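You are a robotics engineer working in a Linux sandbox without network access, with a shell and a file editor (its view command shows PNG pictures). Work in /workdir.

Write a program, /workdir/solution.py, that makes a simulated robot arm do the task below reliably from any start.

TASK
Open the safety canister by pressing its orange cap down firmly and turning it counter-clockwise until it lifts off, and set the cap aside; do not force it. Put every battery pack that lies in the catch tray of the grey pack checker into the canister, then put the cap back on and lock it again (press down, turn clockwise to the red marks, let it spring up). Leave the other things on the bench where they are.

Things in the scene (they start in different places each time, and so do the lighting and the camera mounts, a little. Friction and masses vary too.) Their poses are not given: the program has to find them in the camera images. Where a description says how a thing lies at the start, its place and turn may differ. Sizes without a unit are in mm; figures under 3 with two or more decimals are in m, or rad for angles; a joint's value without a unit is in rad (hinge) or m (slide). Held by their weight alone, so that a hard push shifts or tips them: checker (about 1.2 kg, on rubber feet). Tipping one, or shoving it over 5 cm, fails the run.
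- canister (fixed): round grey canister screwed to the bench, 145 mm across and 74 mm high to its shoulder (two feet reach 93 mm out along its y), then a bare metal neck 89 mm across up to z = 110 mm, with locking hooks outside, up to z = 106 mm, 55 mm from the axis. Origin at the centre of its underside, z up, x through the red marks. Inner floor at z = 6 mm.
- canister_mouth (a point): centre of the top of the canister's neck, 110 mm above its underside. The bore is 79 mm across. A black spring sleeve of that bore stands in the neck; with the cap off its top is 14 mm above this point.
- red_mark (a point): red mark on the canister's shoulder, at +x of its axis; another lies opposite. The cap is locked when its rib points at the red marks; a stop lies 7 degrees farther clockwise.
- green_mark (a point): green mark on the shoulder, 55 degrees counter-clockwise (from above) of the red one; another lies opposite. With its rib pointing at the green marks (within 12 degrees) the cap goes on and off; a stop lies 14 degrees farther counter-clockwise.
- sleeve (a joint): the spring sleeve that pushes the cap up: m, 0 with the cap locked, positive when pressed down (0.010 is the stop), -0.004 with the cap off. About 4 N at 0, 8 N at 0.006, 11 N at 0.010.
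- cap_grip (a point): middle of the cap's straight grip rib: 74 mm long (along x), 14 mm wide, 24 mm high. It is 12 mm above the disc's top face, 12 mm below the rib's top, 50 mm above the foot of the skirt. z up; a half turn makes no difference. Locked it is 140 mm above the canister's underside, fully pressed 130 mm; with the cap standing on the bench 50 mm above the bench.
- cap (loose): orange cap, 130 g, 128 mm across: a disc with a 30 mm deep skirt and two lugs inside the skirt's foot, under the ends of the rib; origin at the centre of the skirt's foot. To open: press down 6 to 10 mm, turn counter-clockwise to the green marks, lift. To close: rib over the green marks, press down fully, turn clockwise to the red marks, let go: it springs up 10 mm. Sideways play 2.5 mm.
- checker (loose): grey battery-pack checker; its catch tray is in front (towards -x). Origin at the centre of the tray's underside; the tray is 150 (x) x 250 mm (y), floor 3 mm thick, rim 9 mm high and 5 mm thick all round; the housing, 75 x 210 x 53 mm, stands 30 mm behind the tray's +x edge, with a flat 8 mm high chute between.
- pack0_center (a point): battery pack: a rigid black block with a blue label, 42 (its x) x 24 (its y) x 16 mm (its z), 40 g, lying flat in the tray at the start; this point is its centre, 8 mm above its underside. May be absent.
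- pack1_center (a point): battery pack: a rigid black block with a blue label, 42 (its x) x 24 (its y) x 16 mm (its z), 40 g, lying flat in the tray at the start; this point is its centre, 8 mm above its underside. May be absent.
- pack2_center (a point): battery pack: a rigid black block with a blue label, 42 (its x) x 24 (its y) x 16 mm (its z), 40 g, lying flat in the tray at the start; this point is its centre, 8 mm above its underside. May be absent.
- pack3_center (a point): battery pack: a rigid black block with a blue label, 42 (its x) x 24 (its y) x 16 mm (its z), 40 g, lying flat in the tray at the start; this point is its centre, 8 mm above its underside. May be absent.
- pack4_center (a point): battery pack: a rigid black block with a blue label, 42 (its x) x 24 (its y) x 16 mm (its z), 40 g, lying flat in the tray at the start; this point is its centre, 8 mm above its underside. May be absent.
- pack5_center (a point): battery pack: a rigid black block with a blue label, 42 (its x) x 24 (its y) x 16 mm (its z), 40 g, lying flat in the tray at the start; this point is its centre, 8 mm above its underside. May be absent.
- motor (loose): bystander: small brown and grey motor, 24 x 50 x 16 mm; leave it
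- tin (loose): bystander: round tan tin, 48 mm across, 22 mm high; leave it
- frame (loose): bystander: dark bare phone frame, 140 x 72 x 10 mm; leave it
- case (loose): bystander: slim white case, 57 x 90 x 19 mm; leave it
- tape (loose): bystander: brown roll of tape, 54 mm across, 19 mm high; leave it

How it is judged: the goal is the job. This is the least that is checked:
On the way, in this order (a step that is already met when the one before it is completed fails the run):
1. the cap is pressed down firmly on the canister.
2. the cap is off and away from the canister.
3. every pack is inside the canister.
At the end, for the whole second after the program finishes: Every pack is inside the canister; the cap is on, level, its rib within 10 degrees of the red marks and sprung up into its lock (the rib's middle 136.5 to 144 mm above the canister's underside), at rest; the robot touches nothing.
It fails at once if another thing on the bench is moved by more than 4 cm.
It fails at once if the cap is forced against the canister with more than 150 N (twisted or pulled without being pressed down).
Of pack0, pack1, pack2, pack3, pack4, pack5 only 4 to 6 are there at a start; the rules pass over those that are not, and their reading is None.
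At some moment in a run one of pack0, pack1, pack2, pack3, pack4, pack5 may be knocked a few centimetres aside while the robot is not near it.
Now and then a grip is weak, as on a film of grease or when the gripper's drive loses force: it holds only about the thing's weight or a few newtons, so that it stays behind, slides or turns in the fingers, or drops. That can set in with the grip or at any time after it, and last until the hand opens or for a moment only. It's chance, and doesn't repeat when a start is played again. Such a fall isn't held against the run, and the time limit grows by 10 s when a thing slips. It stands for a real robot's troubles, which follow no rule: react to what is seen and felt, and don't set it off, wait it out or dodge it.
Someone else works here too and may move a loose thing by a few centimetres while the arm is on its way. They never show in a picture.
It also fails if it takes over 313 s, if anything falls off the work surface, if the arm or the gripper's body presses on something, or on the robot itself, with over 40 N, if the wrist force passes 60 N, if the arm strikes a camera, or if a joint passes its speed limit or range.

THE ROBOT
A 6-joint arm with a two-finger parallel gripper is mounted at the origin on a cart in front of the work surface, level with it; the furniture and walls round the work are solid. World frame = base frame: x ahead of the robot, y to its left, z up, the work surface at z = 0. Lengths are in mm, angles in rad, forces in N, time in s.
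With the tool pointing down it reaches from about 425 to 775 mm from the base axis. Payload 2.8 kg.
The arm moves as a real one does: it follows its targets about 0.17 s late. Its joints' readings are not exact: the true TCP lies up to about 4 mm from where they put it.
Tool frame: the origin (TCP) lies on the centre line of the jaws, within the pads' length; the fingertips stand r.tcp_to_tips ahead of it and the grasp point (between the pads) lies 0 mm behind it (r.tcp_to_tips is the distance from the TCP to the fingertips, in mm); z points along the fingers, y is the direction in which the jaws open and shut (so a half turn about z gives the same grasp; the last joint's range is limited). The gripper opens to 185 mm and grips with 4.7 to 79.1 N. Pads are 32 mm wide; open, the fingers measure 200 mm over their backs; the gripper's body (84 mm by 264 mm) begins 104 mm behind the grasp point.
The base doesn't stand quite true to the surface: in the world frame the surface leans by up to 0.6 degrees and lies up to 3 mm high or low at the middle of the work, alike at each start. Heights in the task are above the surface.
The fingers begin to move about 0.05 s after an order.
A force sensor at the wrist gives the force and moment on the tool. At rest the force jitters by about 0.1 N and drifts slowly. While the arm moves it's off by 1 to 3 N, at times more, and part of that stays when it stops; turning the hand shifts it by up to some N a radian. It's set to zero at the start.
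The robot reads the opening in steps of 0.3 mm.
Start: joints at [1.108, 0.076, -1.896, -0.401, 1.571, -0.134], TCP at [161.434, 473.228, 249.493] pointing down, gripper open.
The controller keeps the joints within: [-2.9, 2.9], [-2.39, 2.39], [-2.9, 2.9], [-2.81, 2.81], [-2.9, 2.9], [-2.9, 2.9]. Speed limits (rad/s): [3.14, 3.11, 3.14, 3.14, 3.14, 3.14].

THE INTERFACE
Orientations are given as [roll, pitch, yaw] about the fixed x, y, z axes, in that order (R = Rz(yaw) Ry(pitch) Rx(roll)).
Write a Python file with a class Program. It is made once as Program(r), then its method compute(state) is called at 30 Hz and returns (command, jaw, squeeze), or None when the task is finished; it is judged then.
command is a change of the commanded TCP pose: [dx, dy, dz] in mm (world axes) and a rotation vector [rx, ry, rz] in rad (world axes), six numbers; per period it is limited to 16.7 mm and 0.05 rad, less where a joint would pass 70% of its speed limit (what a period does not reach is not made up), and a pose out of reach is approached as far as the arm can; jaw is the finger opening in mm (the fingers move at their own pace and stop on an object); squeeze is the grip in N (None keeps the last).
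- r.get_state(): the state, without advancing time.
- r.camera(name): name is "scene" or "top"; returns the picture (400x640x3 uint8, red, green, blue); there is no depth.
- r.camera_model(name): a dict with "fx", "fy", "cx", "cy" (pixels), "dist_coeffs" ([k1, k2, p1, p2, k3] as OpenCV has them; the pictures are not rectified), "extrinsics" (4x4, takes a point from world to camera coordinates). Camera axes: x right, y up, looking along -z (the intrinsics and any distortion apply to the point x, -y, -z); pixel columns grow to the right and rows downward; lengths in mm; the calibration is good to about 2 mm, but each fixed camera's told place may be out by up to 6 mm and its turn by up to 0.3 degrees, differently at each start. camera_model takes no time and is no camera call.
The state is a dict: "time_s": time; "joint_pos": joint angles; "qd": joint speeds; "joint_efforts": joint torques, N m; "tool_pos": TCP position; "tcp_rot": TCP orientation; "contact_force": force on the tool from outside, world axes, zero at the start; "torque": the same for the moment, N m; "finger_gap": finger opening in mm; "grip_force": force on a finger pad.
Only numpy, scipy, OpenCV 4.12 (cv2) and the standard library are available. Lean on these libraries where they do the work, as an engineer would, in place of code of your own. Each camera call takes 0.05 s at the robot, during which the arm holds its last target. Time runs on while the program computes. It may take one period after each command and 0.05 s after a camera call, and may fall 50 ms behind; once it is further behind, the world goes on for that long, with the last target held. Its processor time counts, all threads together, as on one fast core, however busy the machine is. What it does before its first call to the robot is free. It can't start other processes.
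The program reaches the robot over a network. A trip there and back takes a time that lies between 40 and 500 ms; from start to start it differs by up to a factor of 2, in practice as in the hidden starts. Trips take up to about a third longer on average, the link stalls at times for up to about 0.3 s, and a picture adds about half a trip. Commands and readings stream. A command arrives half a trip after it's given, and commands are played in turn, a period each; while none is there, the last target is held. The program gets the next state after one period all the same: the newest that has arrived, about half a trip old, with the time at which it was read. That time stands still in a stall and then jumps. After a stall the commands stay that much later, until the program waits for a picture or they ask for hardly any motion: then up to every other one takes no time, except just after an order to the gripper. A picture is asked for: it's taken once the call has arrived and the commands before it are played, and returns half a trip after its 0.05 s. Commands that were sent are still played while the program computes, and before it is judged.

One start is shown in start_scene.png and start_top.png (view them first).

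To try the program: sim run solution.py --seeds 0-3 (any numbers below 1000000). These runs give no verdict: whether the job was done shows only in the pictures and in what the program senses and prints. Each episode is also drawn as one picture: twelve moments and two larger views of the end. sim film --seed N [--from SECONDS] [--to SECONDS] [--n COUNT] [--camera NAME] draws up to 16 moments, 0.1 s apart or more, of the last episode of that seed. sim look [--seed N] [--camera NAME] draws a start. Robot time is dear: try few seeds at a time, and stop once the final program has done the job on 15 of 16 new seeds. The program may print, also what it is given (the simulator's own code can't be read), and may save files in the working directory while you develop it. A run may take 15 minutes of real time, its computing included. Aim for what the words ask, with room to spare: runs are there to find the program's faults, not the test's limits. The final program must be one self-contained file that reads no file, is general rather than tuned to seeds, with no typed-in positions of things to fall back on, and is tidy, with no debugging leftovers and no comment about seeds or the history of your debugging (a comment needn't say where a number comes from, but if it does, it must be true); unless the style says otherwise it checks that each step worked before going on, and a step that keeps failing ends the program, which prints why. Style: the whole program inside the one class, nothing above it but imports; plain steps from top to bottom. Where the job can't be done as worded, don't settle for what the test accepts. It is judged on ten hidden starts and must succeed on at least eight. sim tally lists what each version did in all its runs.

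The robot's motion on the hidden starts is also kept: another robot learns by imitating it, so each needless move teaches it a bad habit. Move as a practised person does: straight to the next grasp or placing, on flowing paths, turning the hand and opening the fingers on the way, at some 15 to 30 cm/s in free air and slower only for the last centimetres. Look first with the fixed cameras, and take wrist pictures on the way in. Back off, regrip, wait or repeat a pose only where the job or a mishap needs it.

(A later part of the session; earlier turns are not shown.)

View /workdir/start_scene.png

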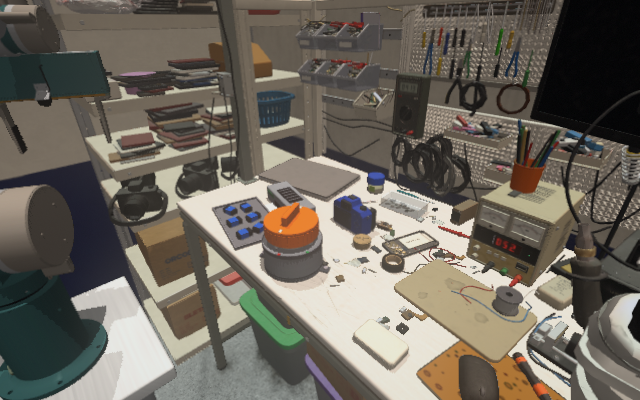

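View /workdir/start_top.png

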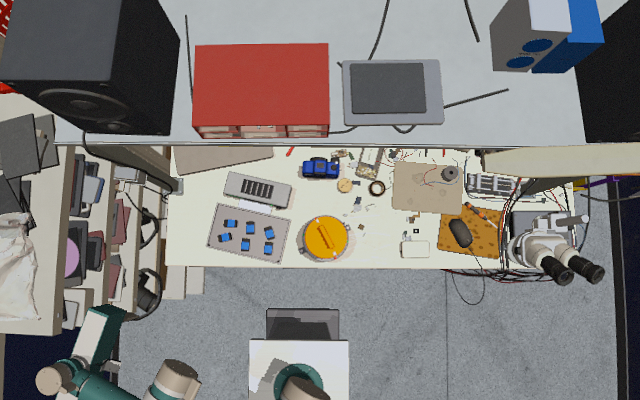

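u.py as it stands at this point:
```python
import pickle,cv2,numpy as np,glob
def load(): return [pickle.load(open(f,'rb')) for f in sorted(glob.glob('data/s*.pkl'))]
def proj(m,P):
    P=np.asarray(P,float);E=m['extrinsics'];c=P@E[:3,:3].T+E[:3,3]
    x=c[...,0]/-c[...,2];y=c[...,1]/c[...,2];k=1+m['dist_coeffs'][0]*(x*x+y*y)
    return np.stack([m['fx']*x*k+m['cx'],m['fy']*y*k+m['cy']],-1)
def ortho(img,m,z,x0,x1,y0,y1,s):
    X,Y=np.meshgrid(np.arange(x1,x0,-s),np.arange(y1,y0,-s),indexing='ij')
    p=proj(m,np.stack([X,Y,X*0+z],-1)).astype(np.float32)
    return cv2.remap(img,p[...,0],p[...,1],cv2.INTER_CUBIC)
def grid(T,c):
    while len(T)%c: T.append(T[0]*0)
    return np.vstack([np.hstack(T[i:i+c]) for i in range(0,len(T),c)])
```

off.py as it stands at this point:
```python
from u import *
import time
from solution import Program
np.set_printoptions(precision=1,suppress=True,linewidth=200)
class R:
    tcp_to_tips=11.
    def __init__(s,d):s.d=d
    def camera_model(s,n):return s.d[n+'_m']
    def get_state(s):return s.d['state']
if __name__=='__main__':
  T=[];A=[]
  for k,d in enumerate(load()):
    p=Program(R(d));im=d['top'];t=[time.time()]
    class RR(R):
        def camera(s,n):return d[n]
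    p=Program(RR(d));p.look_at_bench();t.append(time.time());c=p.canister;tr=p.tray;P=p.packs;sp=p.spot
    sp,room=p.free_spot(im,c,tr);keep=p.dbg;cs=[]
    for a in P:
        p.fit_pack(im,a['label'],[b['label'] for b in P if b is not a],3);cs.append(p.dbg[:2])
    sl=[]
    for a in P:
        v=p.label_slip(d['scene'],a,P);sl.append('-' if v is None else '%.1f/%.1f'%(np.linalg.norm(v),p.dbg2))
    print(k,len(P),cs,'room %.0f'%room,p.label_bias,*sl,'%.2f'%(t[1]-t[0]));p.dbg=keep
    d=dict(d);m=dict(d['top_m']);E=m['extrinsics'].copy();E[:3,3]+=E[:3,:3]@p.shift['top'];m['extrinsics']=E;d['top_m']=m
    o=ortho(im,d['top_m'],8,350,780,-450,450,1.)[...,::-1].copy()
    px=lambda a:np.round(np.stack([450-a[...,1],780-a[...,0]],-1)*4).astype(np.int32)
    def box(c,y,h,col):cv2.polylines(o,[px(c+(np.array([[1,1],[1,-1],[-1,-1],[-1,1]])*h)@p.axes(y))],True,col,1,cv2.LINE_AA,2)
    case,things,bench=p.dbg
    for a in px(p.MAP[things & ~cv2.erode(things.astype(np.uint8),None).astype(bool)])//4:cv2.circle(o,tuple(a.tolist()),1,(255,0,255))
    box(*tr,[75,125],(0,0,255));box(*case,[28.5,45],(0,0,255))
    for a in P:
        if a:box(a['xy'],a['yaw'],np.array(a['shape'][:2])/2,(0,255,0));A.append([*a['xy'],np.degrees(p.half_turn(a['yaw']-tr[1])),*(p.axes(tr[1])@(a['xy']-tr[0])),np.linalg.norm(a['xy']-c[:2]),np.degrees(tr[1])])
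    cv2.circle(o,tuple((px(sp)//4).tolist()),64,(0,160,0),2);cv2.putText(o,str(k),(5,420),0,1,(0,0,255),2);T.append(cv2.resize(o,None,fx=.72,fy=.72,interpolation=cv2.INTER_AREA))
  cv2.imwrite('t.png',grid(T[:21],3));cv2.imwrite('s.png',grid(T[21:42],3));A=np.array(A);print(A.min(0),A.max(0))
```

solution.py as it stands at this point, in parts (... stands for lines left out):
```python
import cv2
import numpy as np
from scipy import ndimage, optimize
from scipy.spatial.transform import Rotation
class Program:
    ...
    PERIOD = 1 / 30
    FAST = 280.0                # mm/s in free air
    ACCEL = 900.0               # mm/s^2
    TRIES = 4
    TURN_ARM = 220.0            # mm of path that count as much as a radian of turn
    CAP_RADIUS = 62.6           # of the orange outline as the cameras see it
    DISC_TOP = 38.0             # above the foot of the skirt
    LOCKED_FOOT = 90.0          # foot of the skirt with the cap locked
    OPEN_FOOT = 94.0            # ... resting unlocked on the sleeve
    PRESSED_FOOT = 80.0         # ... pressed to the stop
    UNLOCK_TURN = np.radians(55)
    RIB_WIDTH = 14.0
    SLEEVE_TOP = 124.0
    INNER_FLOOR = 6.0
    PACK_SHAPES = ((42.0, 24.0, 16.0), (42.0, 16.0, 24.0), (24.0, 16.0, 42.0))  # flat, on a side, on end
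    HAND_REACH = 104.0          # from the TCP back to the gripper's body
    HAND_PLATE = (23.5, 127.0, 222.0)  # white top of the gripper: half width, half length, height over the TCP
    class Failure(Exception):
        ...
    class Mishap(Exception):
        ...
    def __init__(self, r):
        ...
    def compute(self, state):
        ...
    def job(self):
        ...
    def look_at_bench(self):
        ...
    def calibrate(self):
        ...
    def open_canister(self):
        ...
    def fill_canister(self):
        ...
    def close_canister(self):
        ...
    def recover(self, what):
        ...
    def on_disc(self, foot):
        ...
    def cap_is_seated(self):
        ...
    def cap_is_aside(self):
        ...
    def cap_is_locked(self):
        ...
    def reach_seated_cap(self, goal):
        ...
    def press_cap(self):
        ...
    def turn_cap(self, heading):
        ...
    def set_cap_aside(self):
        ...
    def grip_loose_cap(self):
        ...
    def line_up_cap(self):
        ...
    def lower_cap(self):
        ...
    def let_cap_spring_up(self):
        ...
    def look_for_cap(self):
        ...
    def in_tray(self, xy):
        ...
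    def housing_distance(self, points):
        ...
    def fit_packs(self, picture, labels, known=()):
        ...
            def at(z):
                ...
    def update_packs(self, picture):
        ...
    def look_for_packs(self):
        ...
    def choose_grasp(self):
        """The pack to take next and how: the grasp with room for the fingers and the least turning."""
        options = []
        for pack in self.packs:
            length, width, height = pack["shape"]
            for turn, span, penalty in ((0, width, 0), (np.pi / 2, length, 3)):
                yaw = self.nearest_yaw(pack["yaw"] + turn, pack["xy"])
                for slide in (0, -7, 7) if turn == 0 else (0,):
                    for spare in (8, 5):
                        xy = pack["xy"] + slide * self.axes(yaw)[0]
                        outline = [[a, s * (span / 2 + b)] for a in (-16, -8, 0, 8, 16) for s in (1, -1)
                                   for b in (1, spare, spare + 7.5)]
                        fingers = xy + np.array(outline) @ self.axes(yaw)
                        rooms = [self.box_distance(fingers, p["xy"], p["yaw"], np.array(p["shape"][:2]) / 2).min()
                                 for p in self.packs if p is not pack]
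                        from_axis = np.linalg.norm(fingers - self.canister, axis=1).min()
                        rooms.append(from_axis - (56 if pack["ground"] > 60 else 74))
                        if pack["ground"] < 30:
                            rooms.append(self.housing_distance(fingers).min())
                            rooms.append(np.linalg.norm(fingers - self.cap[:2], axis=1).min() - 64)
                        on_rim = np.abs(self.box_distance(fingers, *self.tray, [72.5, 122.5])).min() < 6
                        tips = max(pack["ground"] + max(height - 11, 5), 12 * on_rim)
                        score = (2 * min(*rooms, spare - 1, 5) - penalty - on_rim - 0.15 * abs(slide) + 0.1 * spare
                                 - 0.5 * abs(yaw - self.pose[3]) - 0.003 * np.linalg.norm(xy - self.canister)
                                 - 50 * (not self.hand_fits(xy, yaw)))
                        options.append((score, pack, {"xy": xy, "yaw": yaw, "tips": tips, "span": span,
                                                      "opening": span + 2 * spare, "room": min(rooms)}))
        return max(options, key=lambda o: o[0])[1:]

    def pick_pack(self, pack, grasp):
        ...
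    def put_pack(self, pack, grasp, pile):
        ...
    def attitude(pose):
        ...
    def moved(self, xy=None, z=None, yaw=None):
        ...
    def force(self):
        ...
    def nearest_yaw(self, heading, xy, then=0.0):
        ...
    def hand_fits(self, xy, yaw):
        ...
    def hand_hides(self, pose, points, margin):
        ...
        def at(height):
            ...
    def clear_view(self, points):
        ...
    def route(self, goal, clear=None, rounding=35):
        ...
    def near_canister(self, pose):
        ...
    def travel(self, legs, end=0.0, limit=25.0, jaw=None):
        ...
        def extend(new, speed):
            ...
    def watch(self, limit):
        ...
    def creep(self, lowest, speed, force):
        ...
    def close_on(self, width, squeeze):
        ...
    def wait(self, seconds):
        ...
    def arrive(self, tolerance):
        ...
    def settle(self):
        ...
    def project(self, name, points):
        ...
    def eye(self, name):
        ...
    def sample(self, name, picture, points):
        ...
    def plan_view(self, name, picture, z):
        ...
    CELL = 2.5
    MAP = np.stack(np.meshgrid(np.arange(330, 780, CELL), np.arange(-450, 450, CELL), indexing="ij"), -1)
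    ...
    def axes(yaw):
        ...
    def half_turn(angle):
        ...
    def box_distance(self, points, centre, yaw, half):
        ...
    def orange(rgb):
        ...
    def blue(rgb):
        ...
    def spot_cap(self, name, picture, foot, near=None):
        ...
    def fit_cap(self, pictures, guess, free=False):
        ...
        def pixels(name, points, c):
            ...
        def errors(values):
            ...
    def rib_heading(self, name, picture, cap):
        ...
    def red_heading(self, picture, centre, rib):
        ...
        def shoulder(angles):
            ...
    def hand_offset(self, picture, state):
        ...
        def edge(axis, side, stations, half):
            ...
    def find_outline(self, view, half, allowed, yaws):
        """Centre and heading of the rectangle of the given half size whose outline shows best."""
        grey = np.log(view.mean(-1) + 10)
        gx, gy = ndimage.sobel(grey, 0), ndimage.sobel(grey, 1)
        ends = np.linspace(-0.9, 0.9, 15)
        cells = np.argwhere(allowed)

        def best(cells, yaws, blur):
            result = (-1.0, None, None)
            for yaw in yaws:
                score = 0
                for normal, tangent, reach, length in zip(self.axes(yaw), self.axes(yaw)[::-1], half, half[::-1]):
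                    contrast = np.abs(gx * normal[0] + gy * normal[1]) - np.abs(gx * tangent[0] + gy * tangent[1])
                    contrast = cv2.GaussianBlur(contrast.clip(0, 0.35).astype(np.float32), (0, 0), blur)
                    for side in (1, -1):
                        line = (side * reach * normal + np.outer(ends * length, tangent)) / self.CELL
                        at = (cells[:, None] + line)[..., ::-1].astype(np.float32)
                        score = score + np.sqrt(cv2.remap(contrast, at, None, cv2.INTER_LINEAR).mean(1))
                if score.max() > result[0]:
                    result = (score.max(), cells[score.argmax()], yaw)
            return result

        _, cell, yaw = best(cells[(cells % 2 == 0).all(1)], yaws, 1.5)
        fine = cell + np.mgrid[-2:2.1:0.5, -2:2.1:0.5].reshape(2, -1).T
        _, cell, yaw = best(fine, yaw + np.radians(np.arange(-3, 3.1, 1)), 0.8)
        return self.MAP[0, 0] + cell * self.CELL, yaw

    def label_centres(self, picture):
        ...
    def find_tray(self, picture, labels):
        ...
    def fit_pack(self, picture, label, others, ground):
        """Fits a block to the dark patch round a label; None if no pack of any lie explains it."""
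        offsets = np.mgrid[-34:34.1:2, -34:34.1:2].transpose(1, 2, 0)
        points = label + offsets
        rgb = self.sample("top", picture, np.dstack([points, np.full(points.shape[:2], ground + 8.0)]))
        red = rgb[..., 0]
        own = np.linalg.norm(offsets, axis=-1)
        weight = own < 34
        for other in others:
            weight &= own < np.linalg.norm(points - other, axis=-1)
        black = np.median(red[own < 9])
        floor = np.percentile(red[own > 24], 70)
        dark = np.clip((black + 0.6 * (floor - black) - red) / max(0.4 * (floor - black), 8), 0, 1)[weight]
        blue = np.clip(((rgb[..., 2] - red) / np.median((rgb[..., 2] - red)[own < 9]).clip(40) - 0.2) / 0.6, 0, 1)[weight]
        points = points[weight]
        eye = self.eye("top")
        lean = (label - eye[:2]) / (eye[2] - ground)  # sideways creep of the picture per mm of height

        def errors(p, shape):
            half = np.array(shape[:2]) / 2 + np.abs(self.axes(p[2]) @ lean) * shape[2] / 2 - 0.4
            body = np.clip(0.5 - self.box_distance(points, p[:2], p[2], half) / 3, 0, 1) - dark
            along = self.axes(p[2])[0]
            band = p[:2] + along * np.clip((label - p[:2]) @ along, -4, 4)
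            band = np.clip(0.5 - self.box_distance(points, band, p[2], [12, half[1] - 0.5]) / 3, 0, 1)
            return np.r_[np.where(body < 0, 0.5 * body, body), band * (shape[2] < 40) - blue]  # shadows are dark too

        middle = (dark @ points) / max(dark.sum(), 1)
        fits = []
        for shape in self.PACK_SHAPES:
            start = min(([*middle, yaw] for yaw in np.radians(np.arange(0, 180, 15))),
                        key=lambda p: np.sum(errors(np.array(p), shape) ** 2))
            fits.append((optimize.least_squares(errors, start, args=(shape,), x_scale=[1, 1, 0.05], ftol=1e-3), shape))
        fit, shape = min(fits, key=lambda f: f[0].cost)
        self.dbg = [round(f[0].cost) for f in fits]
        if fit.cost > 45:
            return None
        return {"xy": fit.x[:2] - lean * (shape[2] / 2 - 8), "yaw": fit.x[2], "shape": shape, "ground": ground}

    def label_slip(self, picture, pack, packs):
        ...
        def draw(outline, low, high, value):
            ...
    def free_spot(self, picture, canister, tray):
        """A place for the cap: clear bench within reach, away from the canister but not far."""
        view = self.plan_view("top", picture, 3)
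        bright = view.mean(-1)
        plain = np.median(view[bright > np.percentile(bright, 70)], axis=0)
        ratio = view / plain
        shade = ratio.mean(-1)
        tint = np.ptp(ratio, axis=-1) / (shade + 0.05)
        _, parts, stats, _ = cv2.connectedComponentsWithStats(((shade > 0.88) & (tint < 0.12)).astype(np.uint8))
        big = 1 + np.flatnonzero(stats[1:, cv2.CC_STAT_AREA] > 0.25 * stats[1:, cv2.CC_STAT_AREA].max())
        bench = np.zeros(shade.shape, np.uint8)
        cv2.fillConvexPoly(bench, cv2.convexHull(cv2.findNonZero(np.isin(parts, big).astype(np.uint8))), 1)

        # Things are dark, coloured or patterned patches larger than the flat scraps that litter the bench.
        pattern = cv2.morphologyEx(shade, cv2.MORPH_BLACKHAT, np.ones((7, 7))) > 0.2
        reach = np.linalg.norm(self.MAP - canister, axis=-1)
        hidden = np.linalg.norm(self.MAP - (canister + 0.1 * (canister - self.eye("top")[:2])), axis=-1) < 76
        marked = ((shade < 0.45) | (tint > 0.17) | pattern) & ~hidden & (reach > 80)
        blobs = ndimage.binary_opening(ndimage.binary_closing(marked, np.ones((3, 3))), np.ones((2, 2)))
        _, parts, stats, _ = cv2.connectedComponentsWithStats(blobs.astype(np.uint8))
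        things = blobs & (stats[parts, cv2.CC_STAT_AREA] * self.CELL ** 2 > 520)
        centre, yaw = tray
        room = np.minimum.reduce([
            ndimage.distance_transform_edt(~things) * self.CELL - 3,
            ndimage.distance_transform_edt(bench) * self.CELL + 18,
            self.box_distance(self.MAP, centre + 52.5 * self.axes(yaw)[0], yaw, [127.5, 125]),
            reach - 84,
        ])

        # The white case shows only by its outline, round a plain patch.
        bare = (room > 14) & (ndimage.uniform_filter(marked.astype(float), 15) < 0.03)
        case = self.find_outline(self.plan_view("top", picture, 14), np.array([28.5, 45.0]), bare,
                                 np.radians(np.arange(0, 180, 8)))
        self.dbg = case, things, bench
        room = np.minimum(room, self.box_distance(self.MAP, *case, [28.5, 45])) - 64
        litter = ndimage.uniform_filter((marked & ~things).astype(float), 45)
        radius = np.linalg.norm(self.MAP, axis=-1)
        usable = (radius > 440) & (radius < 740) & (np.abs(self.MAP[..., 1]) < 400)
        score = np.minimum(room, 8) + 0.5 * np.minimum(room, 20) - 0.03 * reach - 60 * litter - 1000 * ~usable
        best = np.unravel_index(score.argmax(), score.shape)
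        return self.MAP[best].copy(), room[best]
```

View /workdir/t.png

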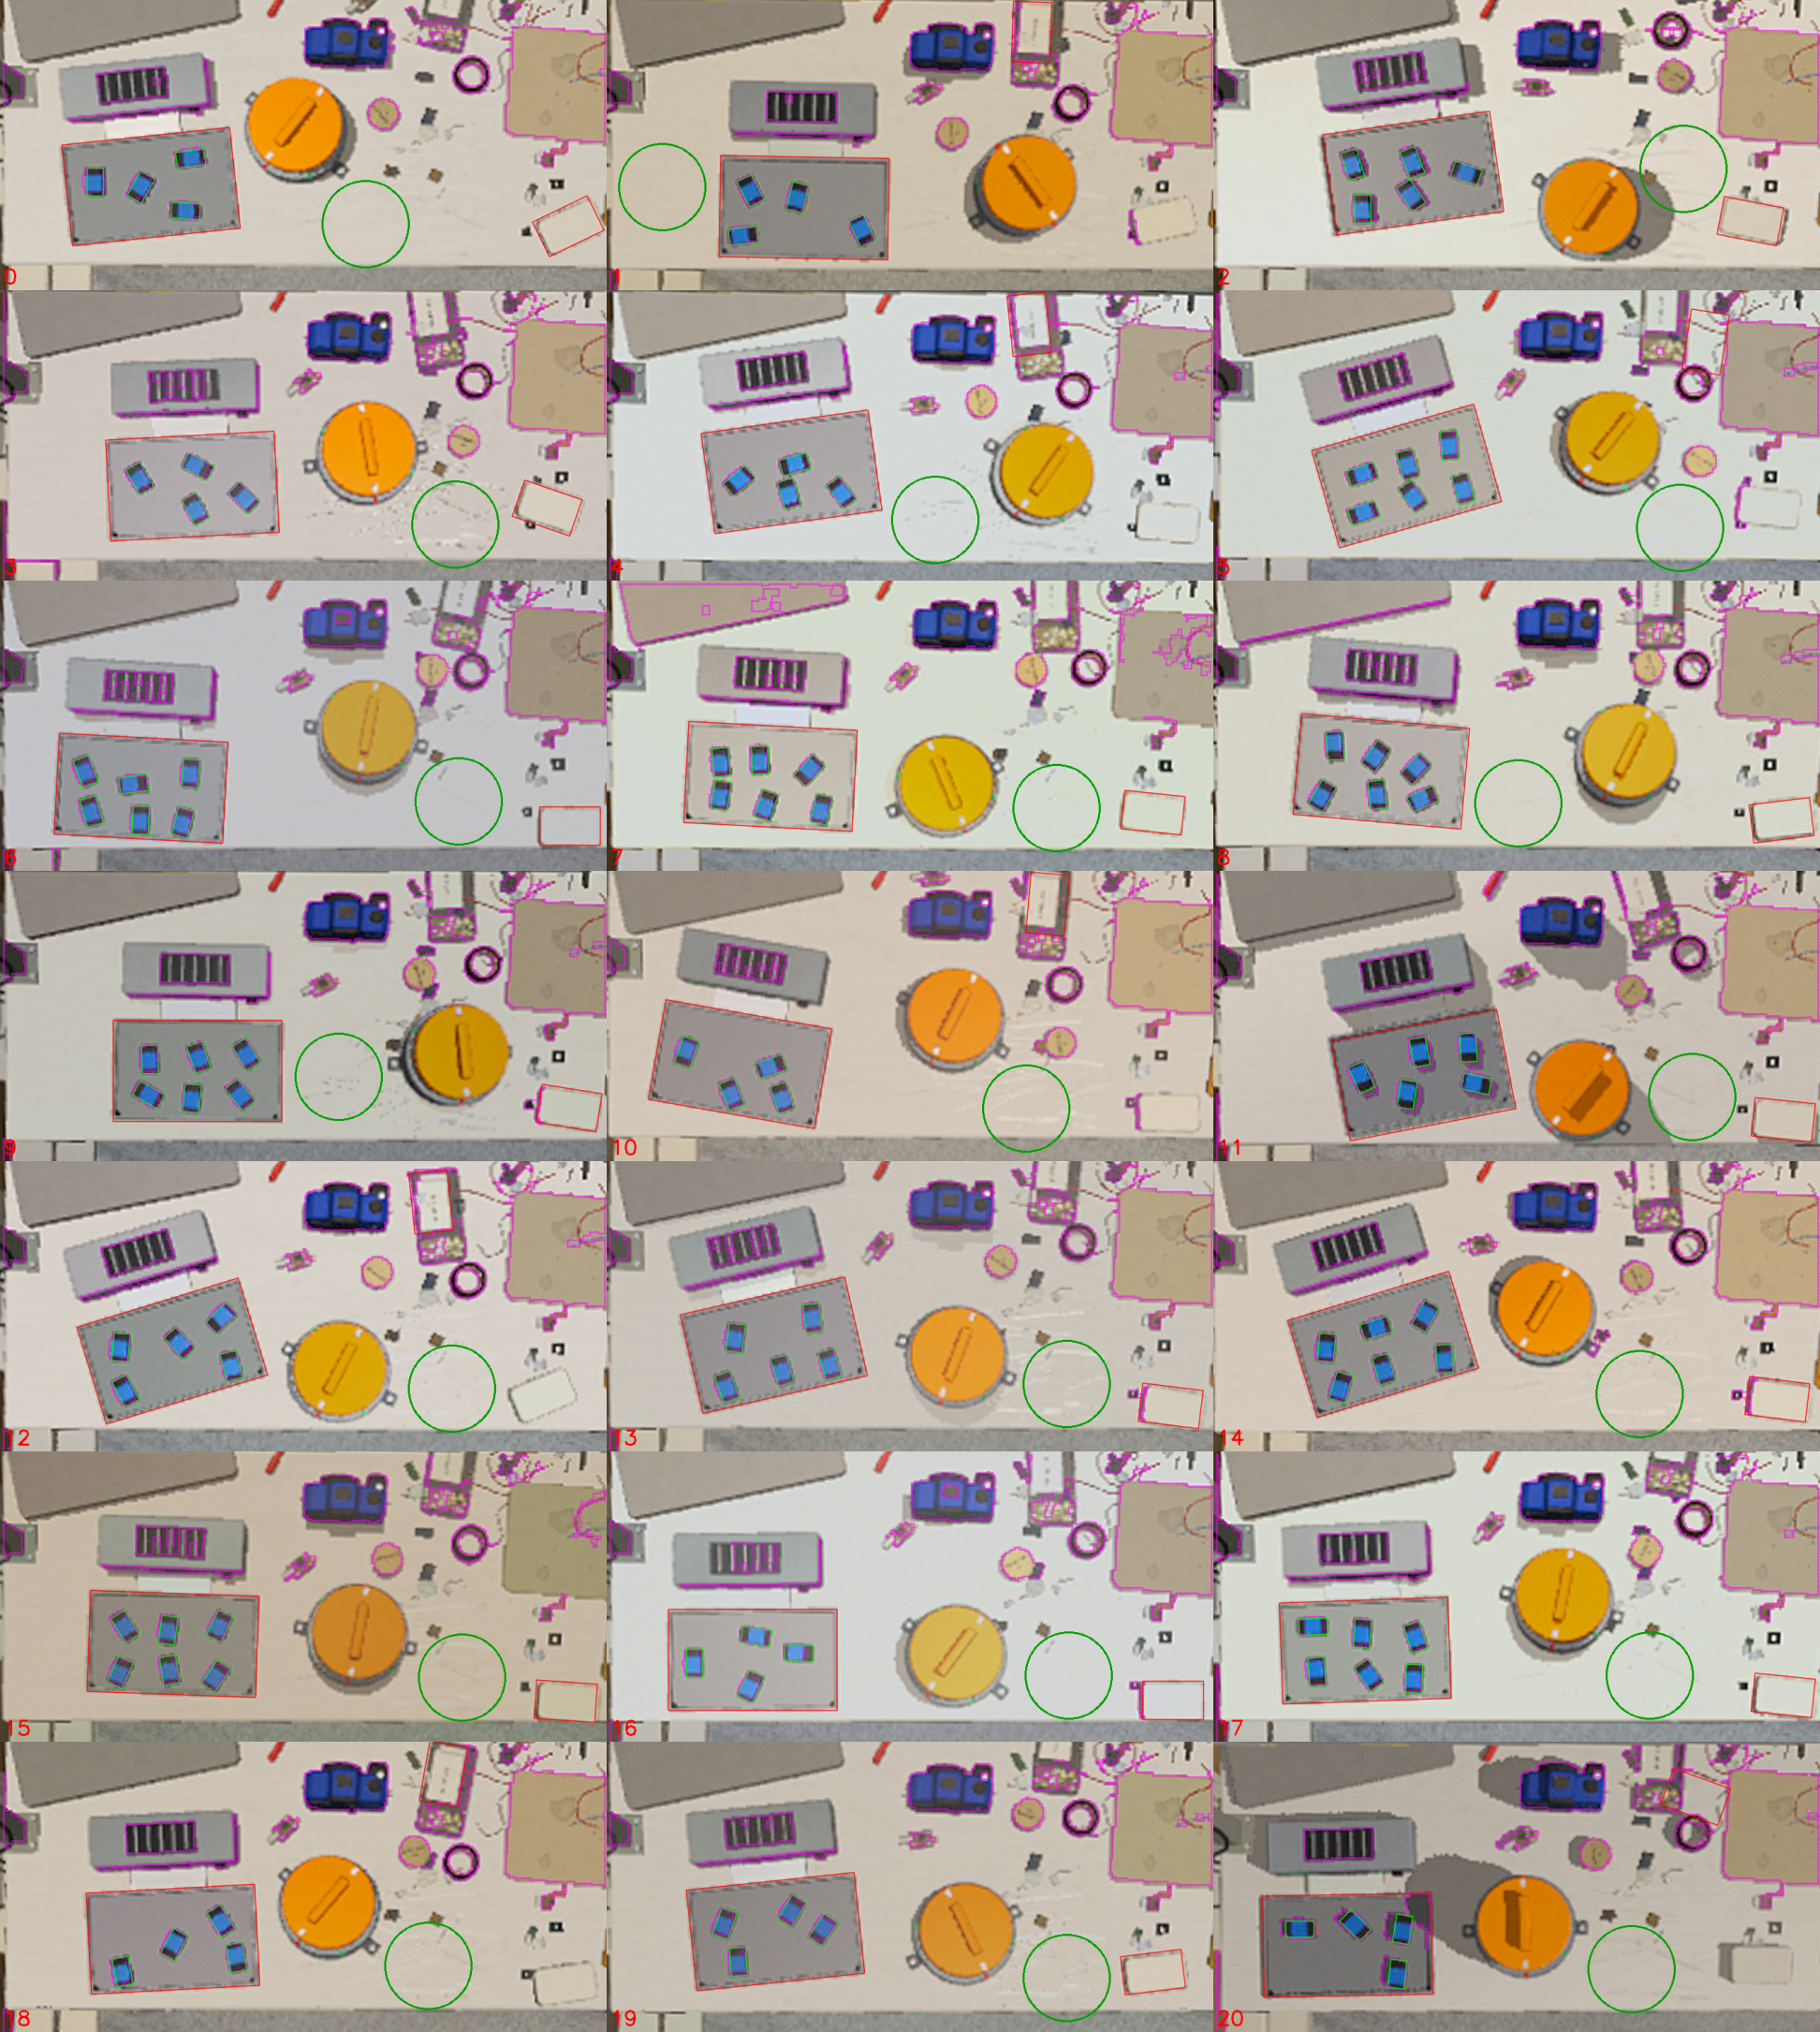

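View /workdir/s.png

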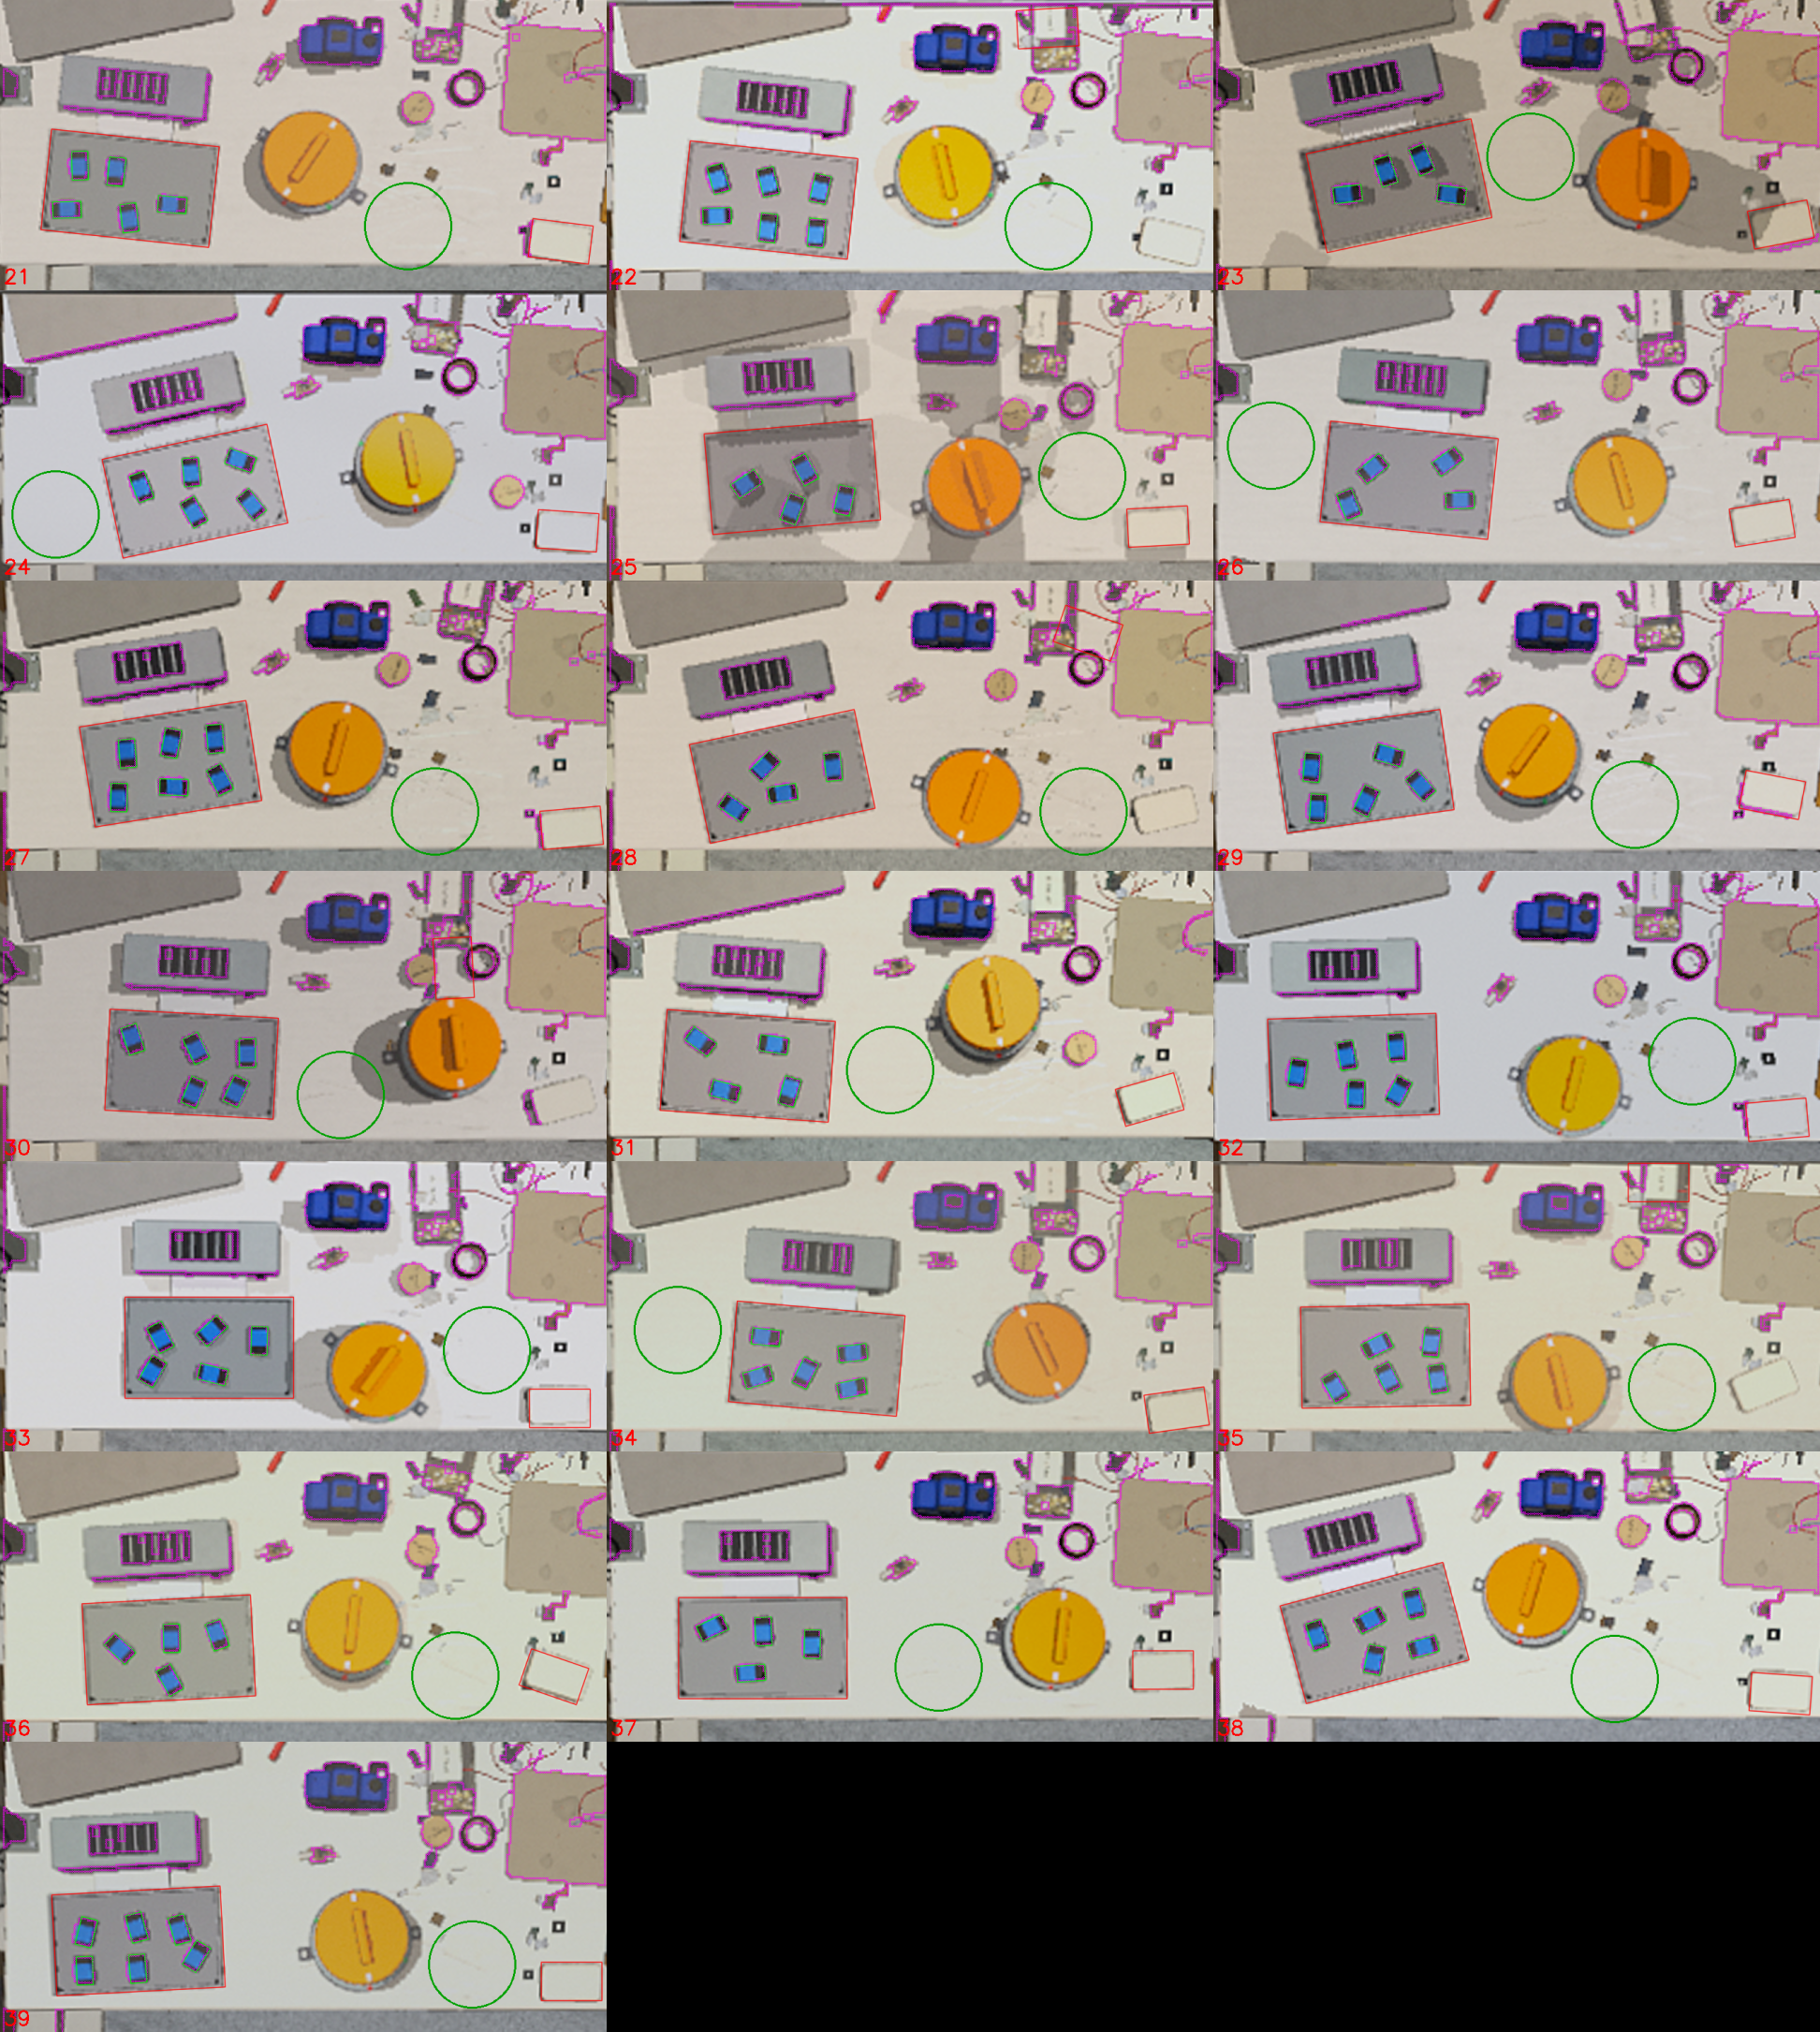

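```bash
cd /workdir; python3 - <<'E'
s=open('solution.py').read()
def rep(a,b,n=1):
    global s
    assert s.count(a)>=1,a
    s=s.replace(a,b)
rep('''        bare = (room > 14) & (ndimage.uniform_filter(marked.astype(float), 15) < 0.03)
''','''        radius = np.linalg.norm(self.MAP, axis=-1)
        usable = (radius > 440) & (radius < 740) & (np.abs(self.MAP[..., 1]) < 372)
        matters = ndimage.distance_transform_edt(~(usable & (room > 64))) * self.CELL < 110
        bare = matters & (room > 14) & (ndimage.uniform_filter(marked.astype(float), 15) < 0.03)
''')
rep('''        radius = np.linalg.norm(self.MAP, axis=-1)
        usable = (radius > 440) & (radius < 740) & (np.abs(self.MAP[..., 1]) < 400)
''','')
rep("        _, cell, yaw = best(fine,","        self.dbg3, cell, yaw = best(fine,")
rep("fit, shape = min(fits, key=lambda f: f[0].cost)","fit, shape = min(fits, key=lambda f: f[0].cost + 0.2 * f[1][2])  # lying flat is the likeliest")
rep('''tips = max(pack["ground"] + max(height - 11, 5), 12 * on_rim)''','''tips = max(pack["ground"] + max(height - 20, 5), 12 * on_rim)''')
open('solution.py','w').write(s)
o=open('off.py').read().replace("print(k,len(P),cs,","print(k,len(P),'%.2f'%p.dbg3,keep[0][0],sp,")
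open('off.py','w').write(o)
E
OMP_NUM_THREADS=1 python3 off.py | cut -c1-70
cat > devtail.py <<'E'


import pickle, os, glob, time
np.set_printoptions(precision=2, suppress=True, linewidth=220)
Base = Program
class Cam:
    def __init__(s, r, o): s.r = r; s.o = o; s.tcp_to_tips = r.tcp_to_tips
    def camera_model(s, n): return s.r.camera_model(n)
    def get_state(s): return s.r.get_state()
    def camera(s, n):
        p = s.r.camera(n); s.o.out(('pic', n, p, s.r.get_state(), s.o.where())); return p
class Program(Base):
    def __init__(s, r):
        m = r.camera_model('top')['extrinsics'][0, 3]
        k = [i for i, f in enumerate(sorted(glob.glob('/workdir/data/s*.pkl'))) if abs(KEYS[i] - m) < 1e-6] if len(KEYS) else []
        s.name = '/workdir/log/r%s.pkl' % (k[0] if k else 'x%d' % len(glob.glob('/workdir/log/rx*')))
        s.f = open(s.name, 'wb'); s.last = None; s.dbg = None; s.lastdbg = None; s.fired = {}
        Base.__init__(s, Cam(r, s)); s.out(('models', s.models)); print(s.name)
    def out(s, x): pickle.dump(x, s.f); s.f.flush()
    def where(s):
        import sys
        n = []; g = s.steps
        if g.gi_running:
            f = sys._getframe(2)
            while f and f.f_code.co_name != 'job': n.insert(0, f.f_code.co_name); f = f.f_back
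            return '/'.join(n)
        while g is not None: n.append(g.gi_code.co_name); g = g.gi_yieldfrom
        return '/'.join(n[2:])
    def compute(s, st):
        c = Base.compute(s, st); w = s.where() if c else 'end'
        if c and INJECT: c = INJECT(s, w, st, c)
        s.out(('tick', w, s.pose.copy(), s.jaw, s.squeeze, st, s.force_zero))
        if s.dbg is not s.lastdbg:
            s.lastdbg = s.dbg; s.out(('dbg', st['time_s'], w, repr(s.dbg)[:600] if st['time_s'] > 0.1 else ''))
        if not c: s.out(('dbg', st['time_s'], 'end', repr((s.canister, s.level, s.shift, s.bench_touch, s.cap_bias, s.tray))))
        return c
INJECT = None
E
cat > mk.py <<'E'
from u import *
import sys
K=[float(d['top_m']['extrinsics'][0,3]) for d in load()]
open('dev.py','w').write(open('solution.py').read()+open('devtail.py').read()+'KEYS=%r\n'%K+(open(sys.argv[1]).read() if len(sys.argv)>1 else ''))
E
cat > lg.py <<'E'
from u import *
import sys
np.set_printoptions(precision=1,suppress=True,linewidth=220)
def rd(n):
    f=open('log/r%s.pkl'%n,'rb');L=[]
    try:
        while 1:L.append(pickle.load(f))
    except EOFError: return L
if __name__=='__main__':
  L=rd(sys.argv[1])
  if len(sys.argv)>2:
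    a,b=map(float,sys.argv[2:4]);k=int(sys.argv[4]) if len(sys.argv)>4 else 1
    for x in [x for x in L if x[0]=='tick' and a<=x[5]['time_s']<=b][::k]:
        st=x[5];print('%.2f'%st['time_s'],x[1][-24:],x[2][:3],'%.0f'%np.degrees(x[2][3]),st['tool_pos']-x[2][:3],st['contact_force']-x[6],'%.2f %.1f %.0f'%(st['torque'][2],st['finger_gap'],st['grip_force']))
  else:
    cur=None;seg=[]
    def fl():
        if seg:
            F=np.array([x[5]['contact_force']-x[6] for x in seg]);print('%.1f'%seg[0][5]['time_s'],cur,'%.1fs'%(len(seg)/30),seg[-1][2][:3],'%.0f'%np.degrees(seg[-1][2][3]),'F',abs(F).max(0),'gap %.1f'%seg[-1][5]['finger_gap'])
    for x in L:
        if x[0]=='tick':
            w=x[1].split('/')[0]
            if w!=cur: fl();cur=w;seg=[]
            seg.append(x)
        if x[0]=='dbg' and x[3]: print('   dbg',x[2],' '.join(x[3].replace('array','').replace('np.float64','').split()))
E
python3 mk.py; sim run dev.py --seeds 3; python3 lg.py 3
```

```text
0 4 1.80 [ 445.  -392.5] [447.5 -92.5] room 20 [-1. -1.] 0.2/0.1 0.2/0
1 4 1.42 [336.2 338.8] [502.5 367.5] room 21 [-0.2 -1. ] 0.4/0.1 0.2/0
2 5 1.93 [ 452.5 -346.2] [ 530.  -247.5] room 9 [-0.4 -0.6] 0.2/0.1 0.
3 4 1.81 [ 457.5 -361.2] [ 432.5 -225. ] room 20 [ 0.1 -0.4] 0.2/0.1 0
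4 4 1.82 [ 436.2 -382.5] [440.  -37.5] room 17 [-1.5 -0.8] 0.4/0.1 0.4
5 6 1.72 [ 456.2 -370. ] [ 427.5 -242.5] room 13 [-0.9 -0.4] 0.2/0.2 0
6 6 1.81 [ 416.2 -395. ] [ 452.5 -230. ] room 20 [-0.6 -0.9] 0.2/0.1 0
7 6 1.76 [ 436.2 -360. ] [ 442.5 -217.5] room 20 [-0.1 -0.4] 0.2/0.1 0
8 6 1.86 [ 425.  -392.5] [450.   -2.5] room 18 [-1.4 -1.4] 0.2/0.1 0.4
9 6 1.43 [336.2 338.8] [475.  -52.5] room 20 [ 0.4 -1.1] 0.2/0.1 0.2/0
10 4 1.49 [358.8 272.5] [ 427.5 -172.5] room 18 [-0.9 -1. ] 0.2/0.1 0.
11 5 1.89 [ 411.2 -395. ] [ 445. -260.] room 20 [-0.4 -0.1] 0.2/0.1 - 
12 5 1.81 [ 435.  -351.2] [ 430.  -217.5] room 18 [-0.4 -0.4] 0.2/0.1 
13 5 1.51 [ 638.8 -203.8] [ 450.  -232.5] room 20 [-0.4 -0.6] 0.2/0.2 
14 6 1.64 [ 478.8 -398.8] [ 435.  -182.5] room 20 [-0.4 -0.9] 0.2/0.0 
15 6 1.88 [ 410.  -388.8] [ 445. -235.] room 20 [-0.6 -0.4] 0.4/0.1 0.
16 4 1.58 [ 631.2 -208.8] [ 447.5 -235. ] room 22 [ 0.4 -1.2] 0.2/0.1 
17 6 1.76 [ 418.8 -395. ] [ 447.5 -197.5] room 21 [ 0. -1.] 0.4/0.1 0.
18 4 1.80 [ 415. -385.] [ 447.5 -185. ] room 20 [-0.1 -0.9] 0.4/0.1 0.
19 4 1.82 [ 438.8 -360. ] [ 430.  -232.5] room 16 [-0.1 -0.4] 0.4/0.1 
20 4 1.82 [ 447.5 -362.5] [ 442.5 -170. ] room 20 [ 0.  -0.5] 0.4/0.1 
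21 5 1.75 [ 422.5 -375. ] [ 445. -155.] room 20 [-0.9 -0.9] 0.4/0.1 0.
22 6 1.77 [ 418.8 -387.5] [ 445. -205.] room 20 [ 0.  -0.5] 0.4/0.0 0.
23 4 2.01 [ 447.5 -391.2] [547.5 -20. ] room 11 [-0.9 -0.9] 0.4/0.1 0.
24 5 1.76 [ 423.8 -391.2] [447.5 367.5] room 20 [ 0.6 -0.1] 0.2/0.1 0.
25 4 2.01 [ 430.  -367.5] [ 505. -255.] room 18 [ 0.5 -0.8] 0.2/0.1 0.
26 4 1.83 [ 435.  -363.8] [550. 365.] room 20 [-0.4 -0.4] 0.4/0.1 0.4/
27 6 1.45 [ 595. -145.] [ 437.5 -195. ] room 20 [ 0.4 -0.6] 0.4/0.1 0.
28 4 1.75 [ 441.2 -373.8] [ 510.  -257.5] room 20 [ 0.4 -1.1] 0.5/0.3 
29 5 1.81 [ 465.  -378.8] [ 447.5 -175. ] room 20 [ 0.1 -1.1] 0.2/0.0 
30 5 1.51 [640.    6.2] [447.5 -55. ] room 20 [ 0.4 -0.6] 0.4/0.1 0.4/
31 4 1.79 [ 441.2 -355. ] [485.  30.] room 20 [-0.8 -0.6] 0.2/0.1 0.2/
32 5 1.60 [ 631.2 -203.8] [ 497.5 -260. ] room 21 [-0.1 -0.1] 0.2/0.1 
33 5 1.82 [ 413.8 -380. ] [ 500.  -272.5] room 20 [ 0.2 -0.5] 0.2/0.1 
34 5 1.88 [ 411.2 -395. ] [530. 345.] room 20 [ 0.6 -0.4] 0.4/0.1 0.2/
35 5 1.78 [ 446.2 -368.8] [ 445. -230.] room 20 [-0.6 -0.6] 0.4/0.1 - 
36 4 1.77 [ 446.2 -371.2] [ 447.5 -225. ] room 20 [-0.2 -1.1] 0.2/0.1 
37 4 1.88 [ 456.2 -375. ] [460.  -42.5] room 20 [1.2 0. ] 0.2/0.1 0.6/
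38 5 1.96 [ 421.2 -391.2] [ 442.5 -145. ] room 20 [-0.1 -0.6] 0.2/0.1 
39 6 1.99 [ 425.  -397.5] [ 450. -250.] room 21 [-0.1 -0.1] 0.2/0.1 0.
[421.4  60.3 -89.9 -47.8 -92.5 152.6 -10. ] [554.5 351.1  89.4  38.1  
seed 3: ran (59.38 s, 0.58 s of it while the program computed)
  peaks (forces smoothed over 0.04 s; joint_speed as a share of its limit): {'wrist_N': 32.91, 'joint_speed': 0.38}; upsets: ['pack5 knocked at 36.1 s']
  printed:
    /workdir/log/r3.pkl
    At 20.6 s: it slipped out of the fingers.
    The cap has been moved.
    At 44.4 s: it slipped out of the fingers.
    Done: 4 packs in the canister, cap locked.
seed 3 drawn, picture: /workdir/pics/film_45_3.png
1 run
   dbg reach_seated_cap/travel ([(-0.8349610418081284), (-0.5820437520742416)], [(-1.5104737426295425), (-0.7353085749077074)])
0.0 reach_seated_cap 3.8s [535.2 -92.9 144. ] 9 F [1.8 3.2 1.9] gap 32.5
4.5 press_cap 1.1s [535.2 -92.9 129. ] 9 F [13.   7.1 26.3] gap 13.8
5.6 turn_cap 1.4s [534.2 -92.6 130. ] 65 F [15.9 10.6 31.8] gap 13.8
7.0 set_cap_aside 3.1s [ 433.4 -226.    49.4] 65 F [ 7.2  4.7 13.3] gap 14.1
   dbg pick_pack/travel (([-0.12, 0.38]), {'xy': ([473.69, 87.82]), 'yaw': (0.7725586559021577), 'tips': 8.0, 'span': 24.0, 'opening': 40.0, 'room': (28.164527505164223)})
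10.1 pick_pack 3.4s [473.7  87.8  18.8] 44 F [ 9.8  6.3 23.3] gap 23.9
13.8 put_pack 3.0s [535.2 -92.9  28.8] 44 F [1.6 2.4 3.5] gap 23.9
   dbg pick_pack/travel (([0.12, 0.62]), {'xy': ([519.81, 155.94]), 'yaw': (1.1002428340441055), 'tips': 8.0, 'span': 24.0, 'opening': 40.0, 'room': (8.145233871108951)})
16.8 pick_pack 3.1s [519.8 155.9  18.8] 63 F [1.7 2.2 3.5] gap 23.9
20.2 put_pack 0.4s [519.8 155.6  95.9] 63 F [1.  1.2 2.7] gap 23.9
20.6 recover 0.2s [519.8 155.6  95.9] 63 F [1.8 1.8 2.2] gap 6.9
20.8 look_for_packs 1.6s [404.5 293.9 184.8] 90 F [1.3 1.6 3.9] gap 25.9
   dbg pick_pack/travel [5, 29, 79]
   dbg pick_pack/travel (([0.12, 0.12]), {'xy': ([456.99, 159.35]), 'yaw': (0.48406090034657345), 'tips': 8.0, 'span': 24.0, 'opening': 40.0, 'room': (11.321243491717938)})
22.4 pick_pack 2.4s [457.  159.3  18.8] 28 F [2.  2.1 2.3] gap 23.9
25.2 put_pack 2.8s [535.2 -92.9  40.8] 28 F [3.  2.1 2. ] gap 23.9
   dbg pick_pack/travel (([0.12, 0.12]), {'xy': ([502.23, 242.02]), 'yaw': (0.5179990383543913), 'tips': 8.0, 'span': 24.0, 'opening': 40.0, 'room': (31.864769248621986)})
28.0 pick_pack 3.3s [502.2 242.   18.8] 30 F [2.5 2.6 3.2] gap 23.9
31.6 put_pack 3.0s [535.2 -92.9  56.8] 30 F [2.2 1.7 4.3] gap 23.9
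   dbg pick_pack/travel (([-0.12, 0.38]), {'xy': ([515.43, 156.65]), 'yaw': (1.1013767193337243), 'tips': 8.0, 'span': 24.0, 'opening': 40.0, 'room': (48.22129328705941)})
34.7 pick_pack 3.0s [515.4 156.7  18.8] 63 F [3.2 3.4 4.2] gap 23.9
38.0 put_pack 2.6s [535.2 -92.9  72.8] 63 F [1.7 2.2 2.9] gap 23.9
40.5 grip_loose_cap 3.1s [ 422.  -221.    50.4] 66 F [1.9 2.9 4.4] gap 14.1
43.9 line_up_cap 0.5s [ 422. -221.  145.] 66 F [1.4 1.2 4.4] gap 13.8
44.4 recover 0.2s [ 422. -221.  145.] 66 F [1.5 1.4 2.3] gap 5.9
44.6 look_for_cap 1.8s [449.4  23.6 184.8] 66 F [1.8 2.1 3. ] gap 15.4
   dbg grip_loose_cap/travel ([(([ 417.94, -221.67, 0.89, -0.03, 0. ]), (0.967391304347826)), (([ 417.94, -221.67, 0.89, -0.03, 0. ]), (0.967391304347826)), (([ 417.97, -221.65, 0.9 , -0.03, -0. ]), (0.967391304347826)), (([ 420.59, -217.84, 14.94, 0.01, -0.08]), (0.5274725274725275))], np.float32(0.6304976))
46.7 grip_loose_cap 2.6s [ 417.9 -221.2   50.4] 66 F [1.4 2.5 2.6] gap 14.1
49.9 line_up_cap 1.9s [535.2 -92.9 187.8] 65 F [2.1 2.1 5. ] gap 13.8
   dbg lower_cap/travel (([534.59, -93.1 , 136.46, 0. , 0. ]), ([535.89, -92.17, 136.46, 0. , 0. ]), (0.9130434782608695), ([535.89, -91.9 , 136.17, -0. , 0.01]), (0.6413043478260869))
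51.8 lower_cap 1.6s [534.6 -93.6 136.8] 65 F [1.  0.8 1.9] gap 14.1
53.6 press_cap 1.3s [534.6 -93.6 129.1] 65 F [11.3  3.4 27.7] gap 13.8
54.9 turn_cap 1.5s [532.6 -91.9 130.2] 9 F [17.8  5.7 27. ] gap 13.8
56.4 let_cap_spring_up 1.5s [532.6 -91.9 213.8] 9 F [ 5.2  9.2 17. ] gap 40.0
   dbg end ([(([535.95, -90.05, 90. , 0. , 0. ]), (0.9565217391304348)), (([544.69, -78.01, 80. , 0. , 0. ]), (0.7065217391304348))], (-1.0000000000000013), np.float32(0.5122258))
   dbg end (([535.22, -92.89]), (-0.24609693265014698), {'top': ([ 0.16, -1.49, 0. ]), 'scene': ([-1.91, 3.49, 0. ])}, (([ 433.29, -226.6 ]), (0.6183316860637831)), ([0.74, 0.99]), (([490., 165.]), (0.05235987755982989)))
```

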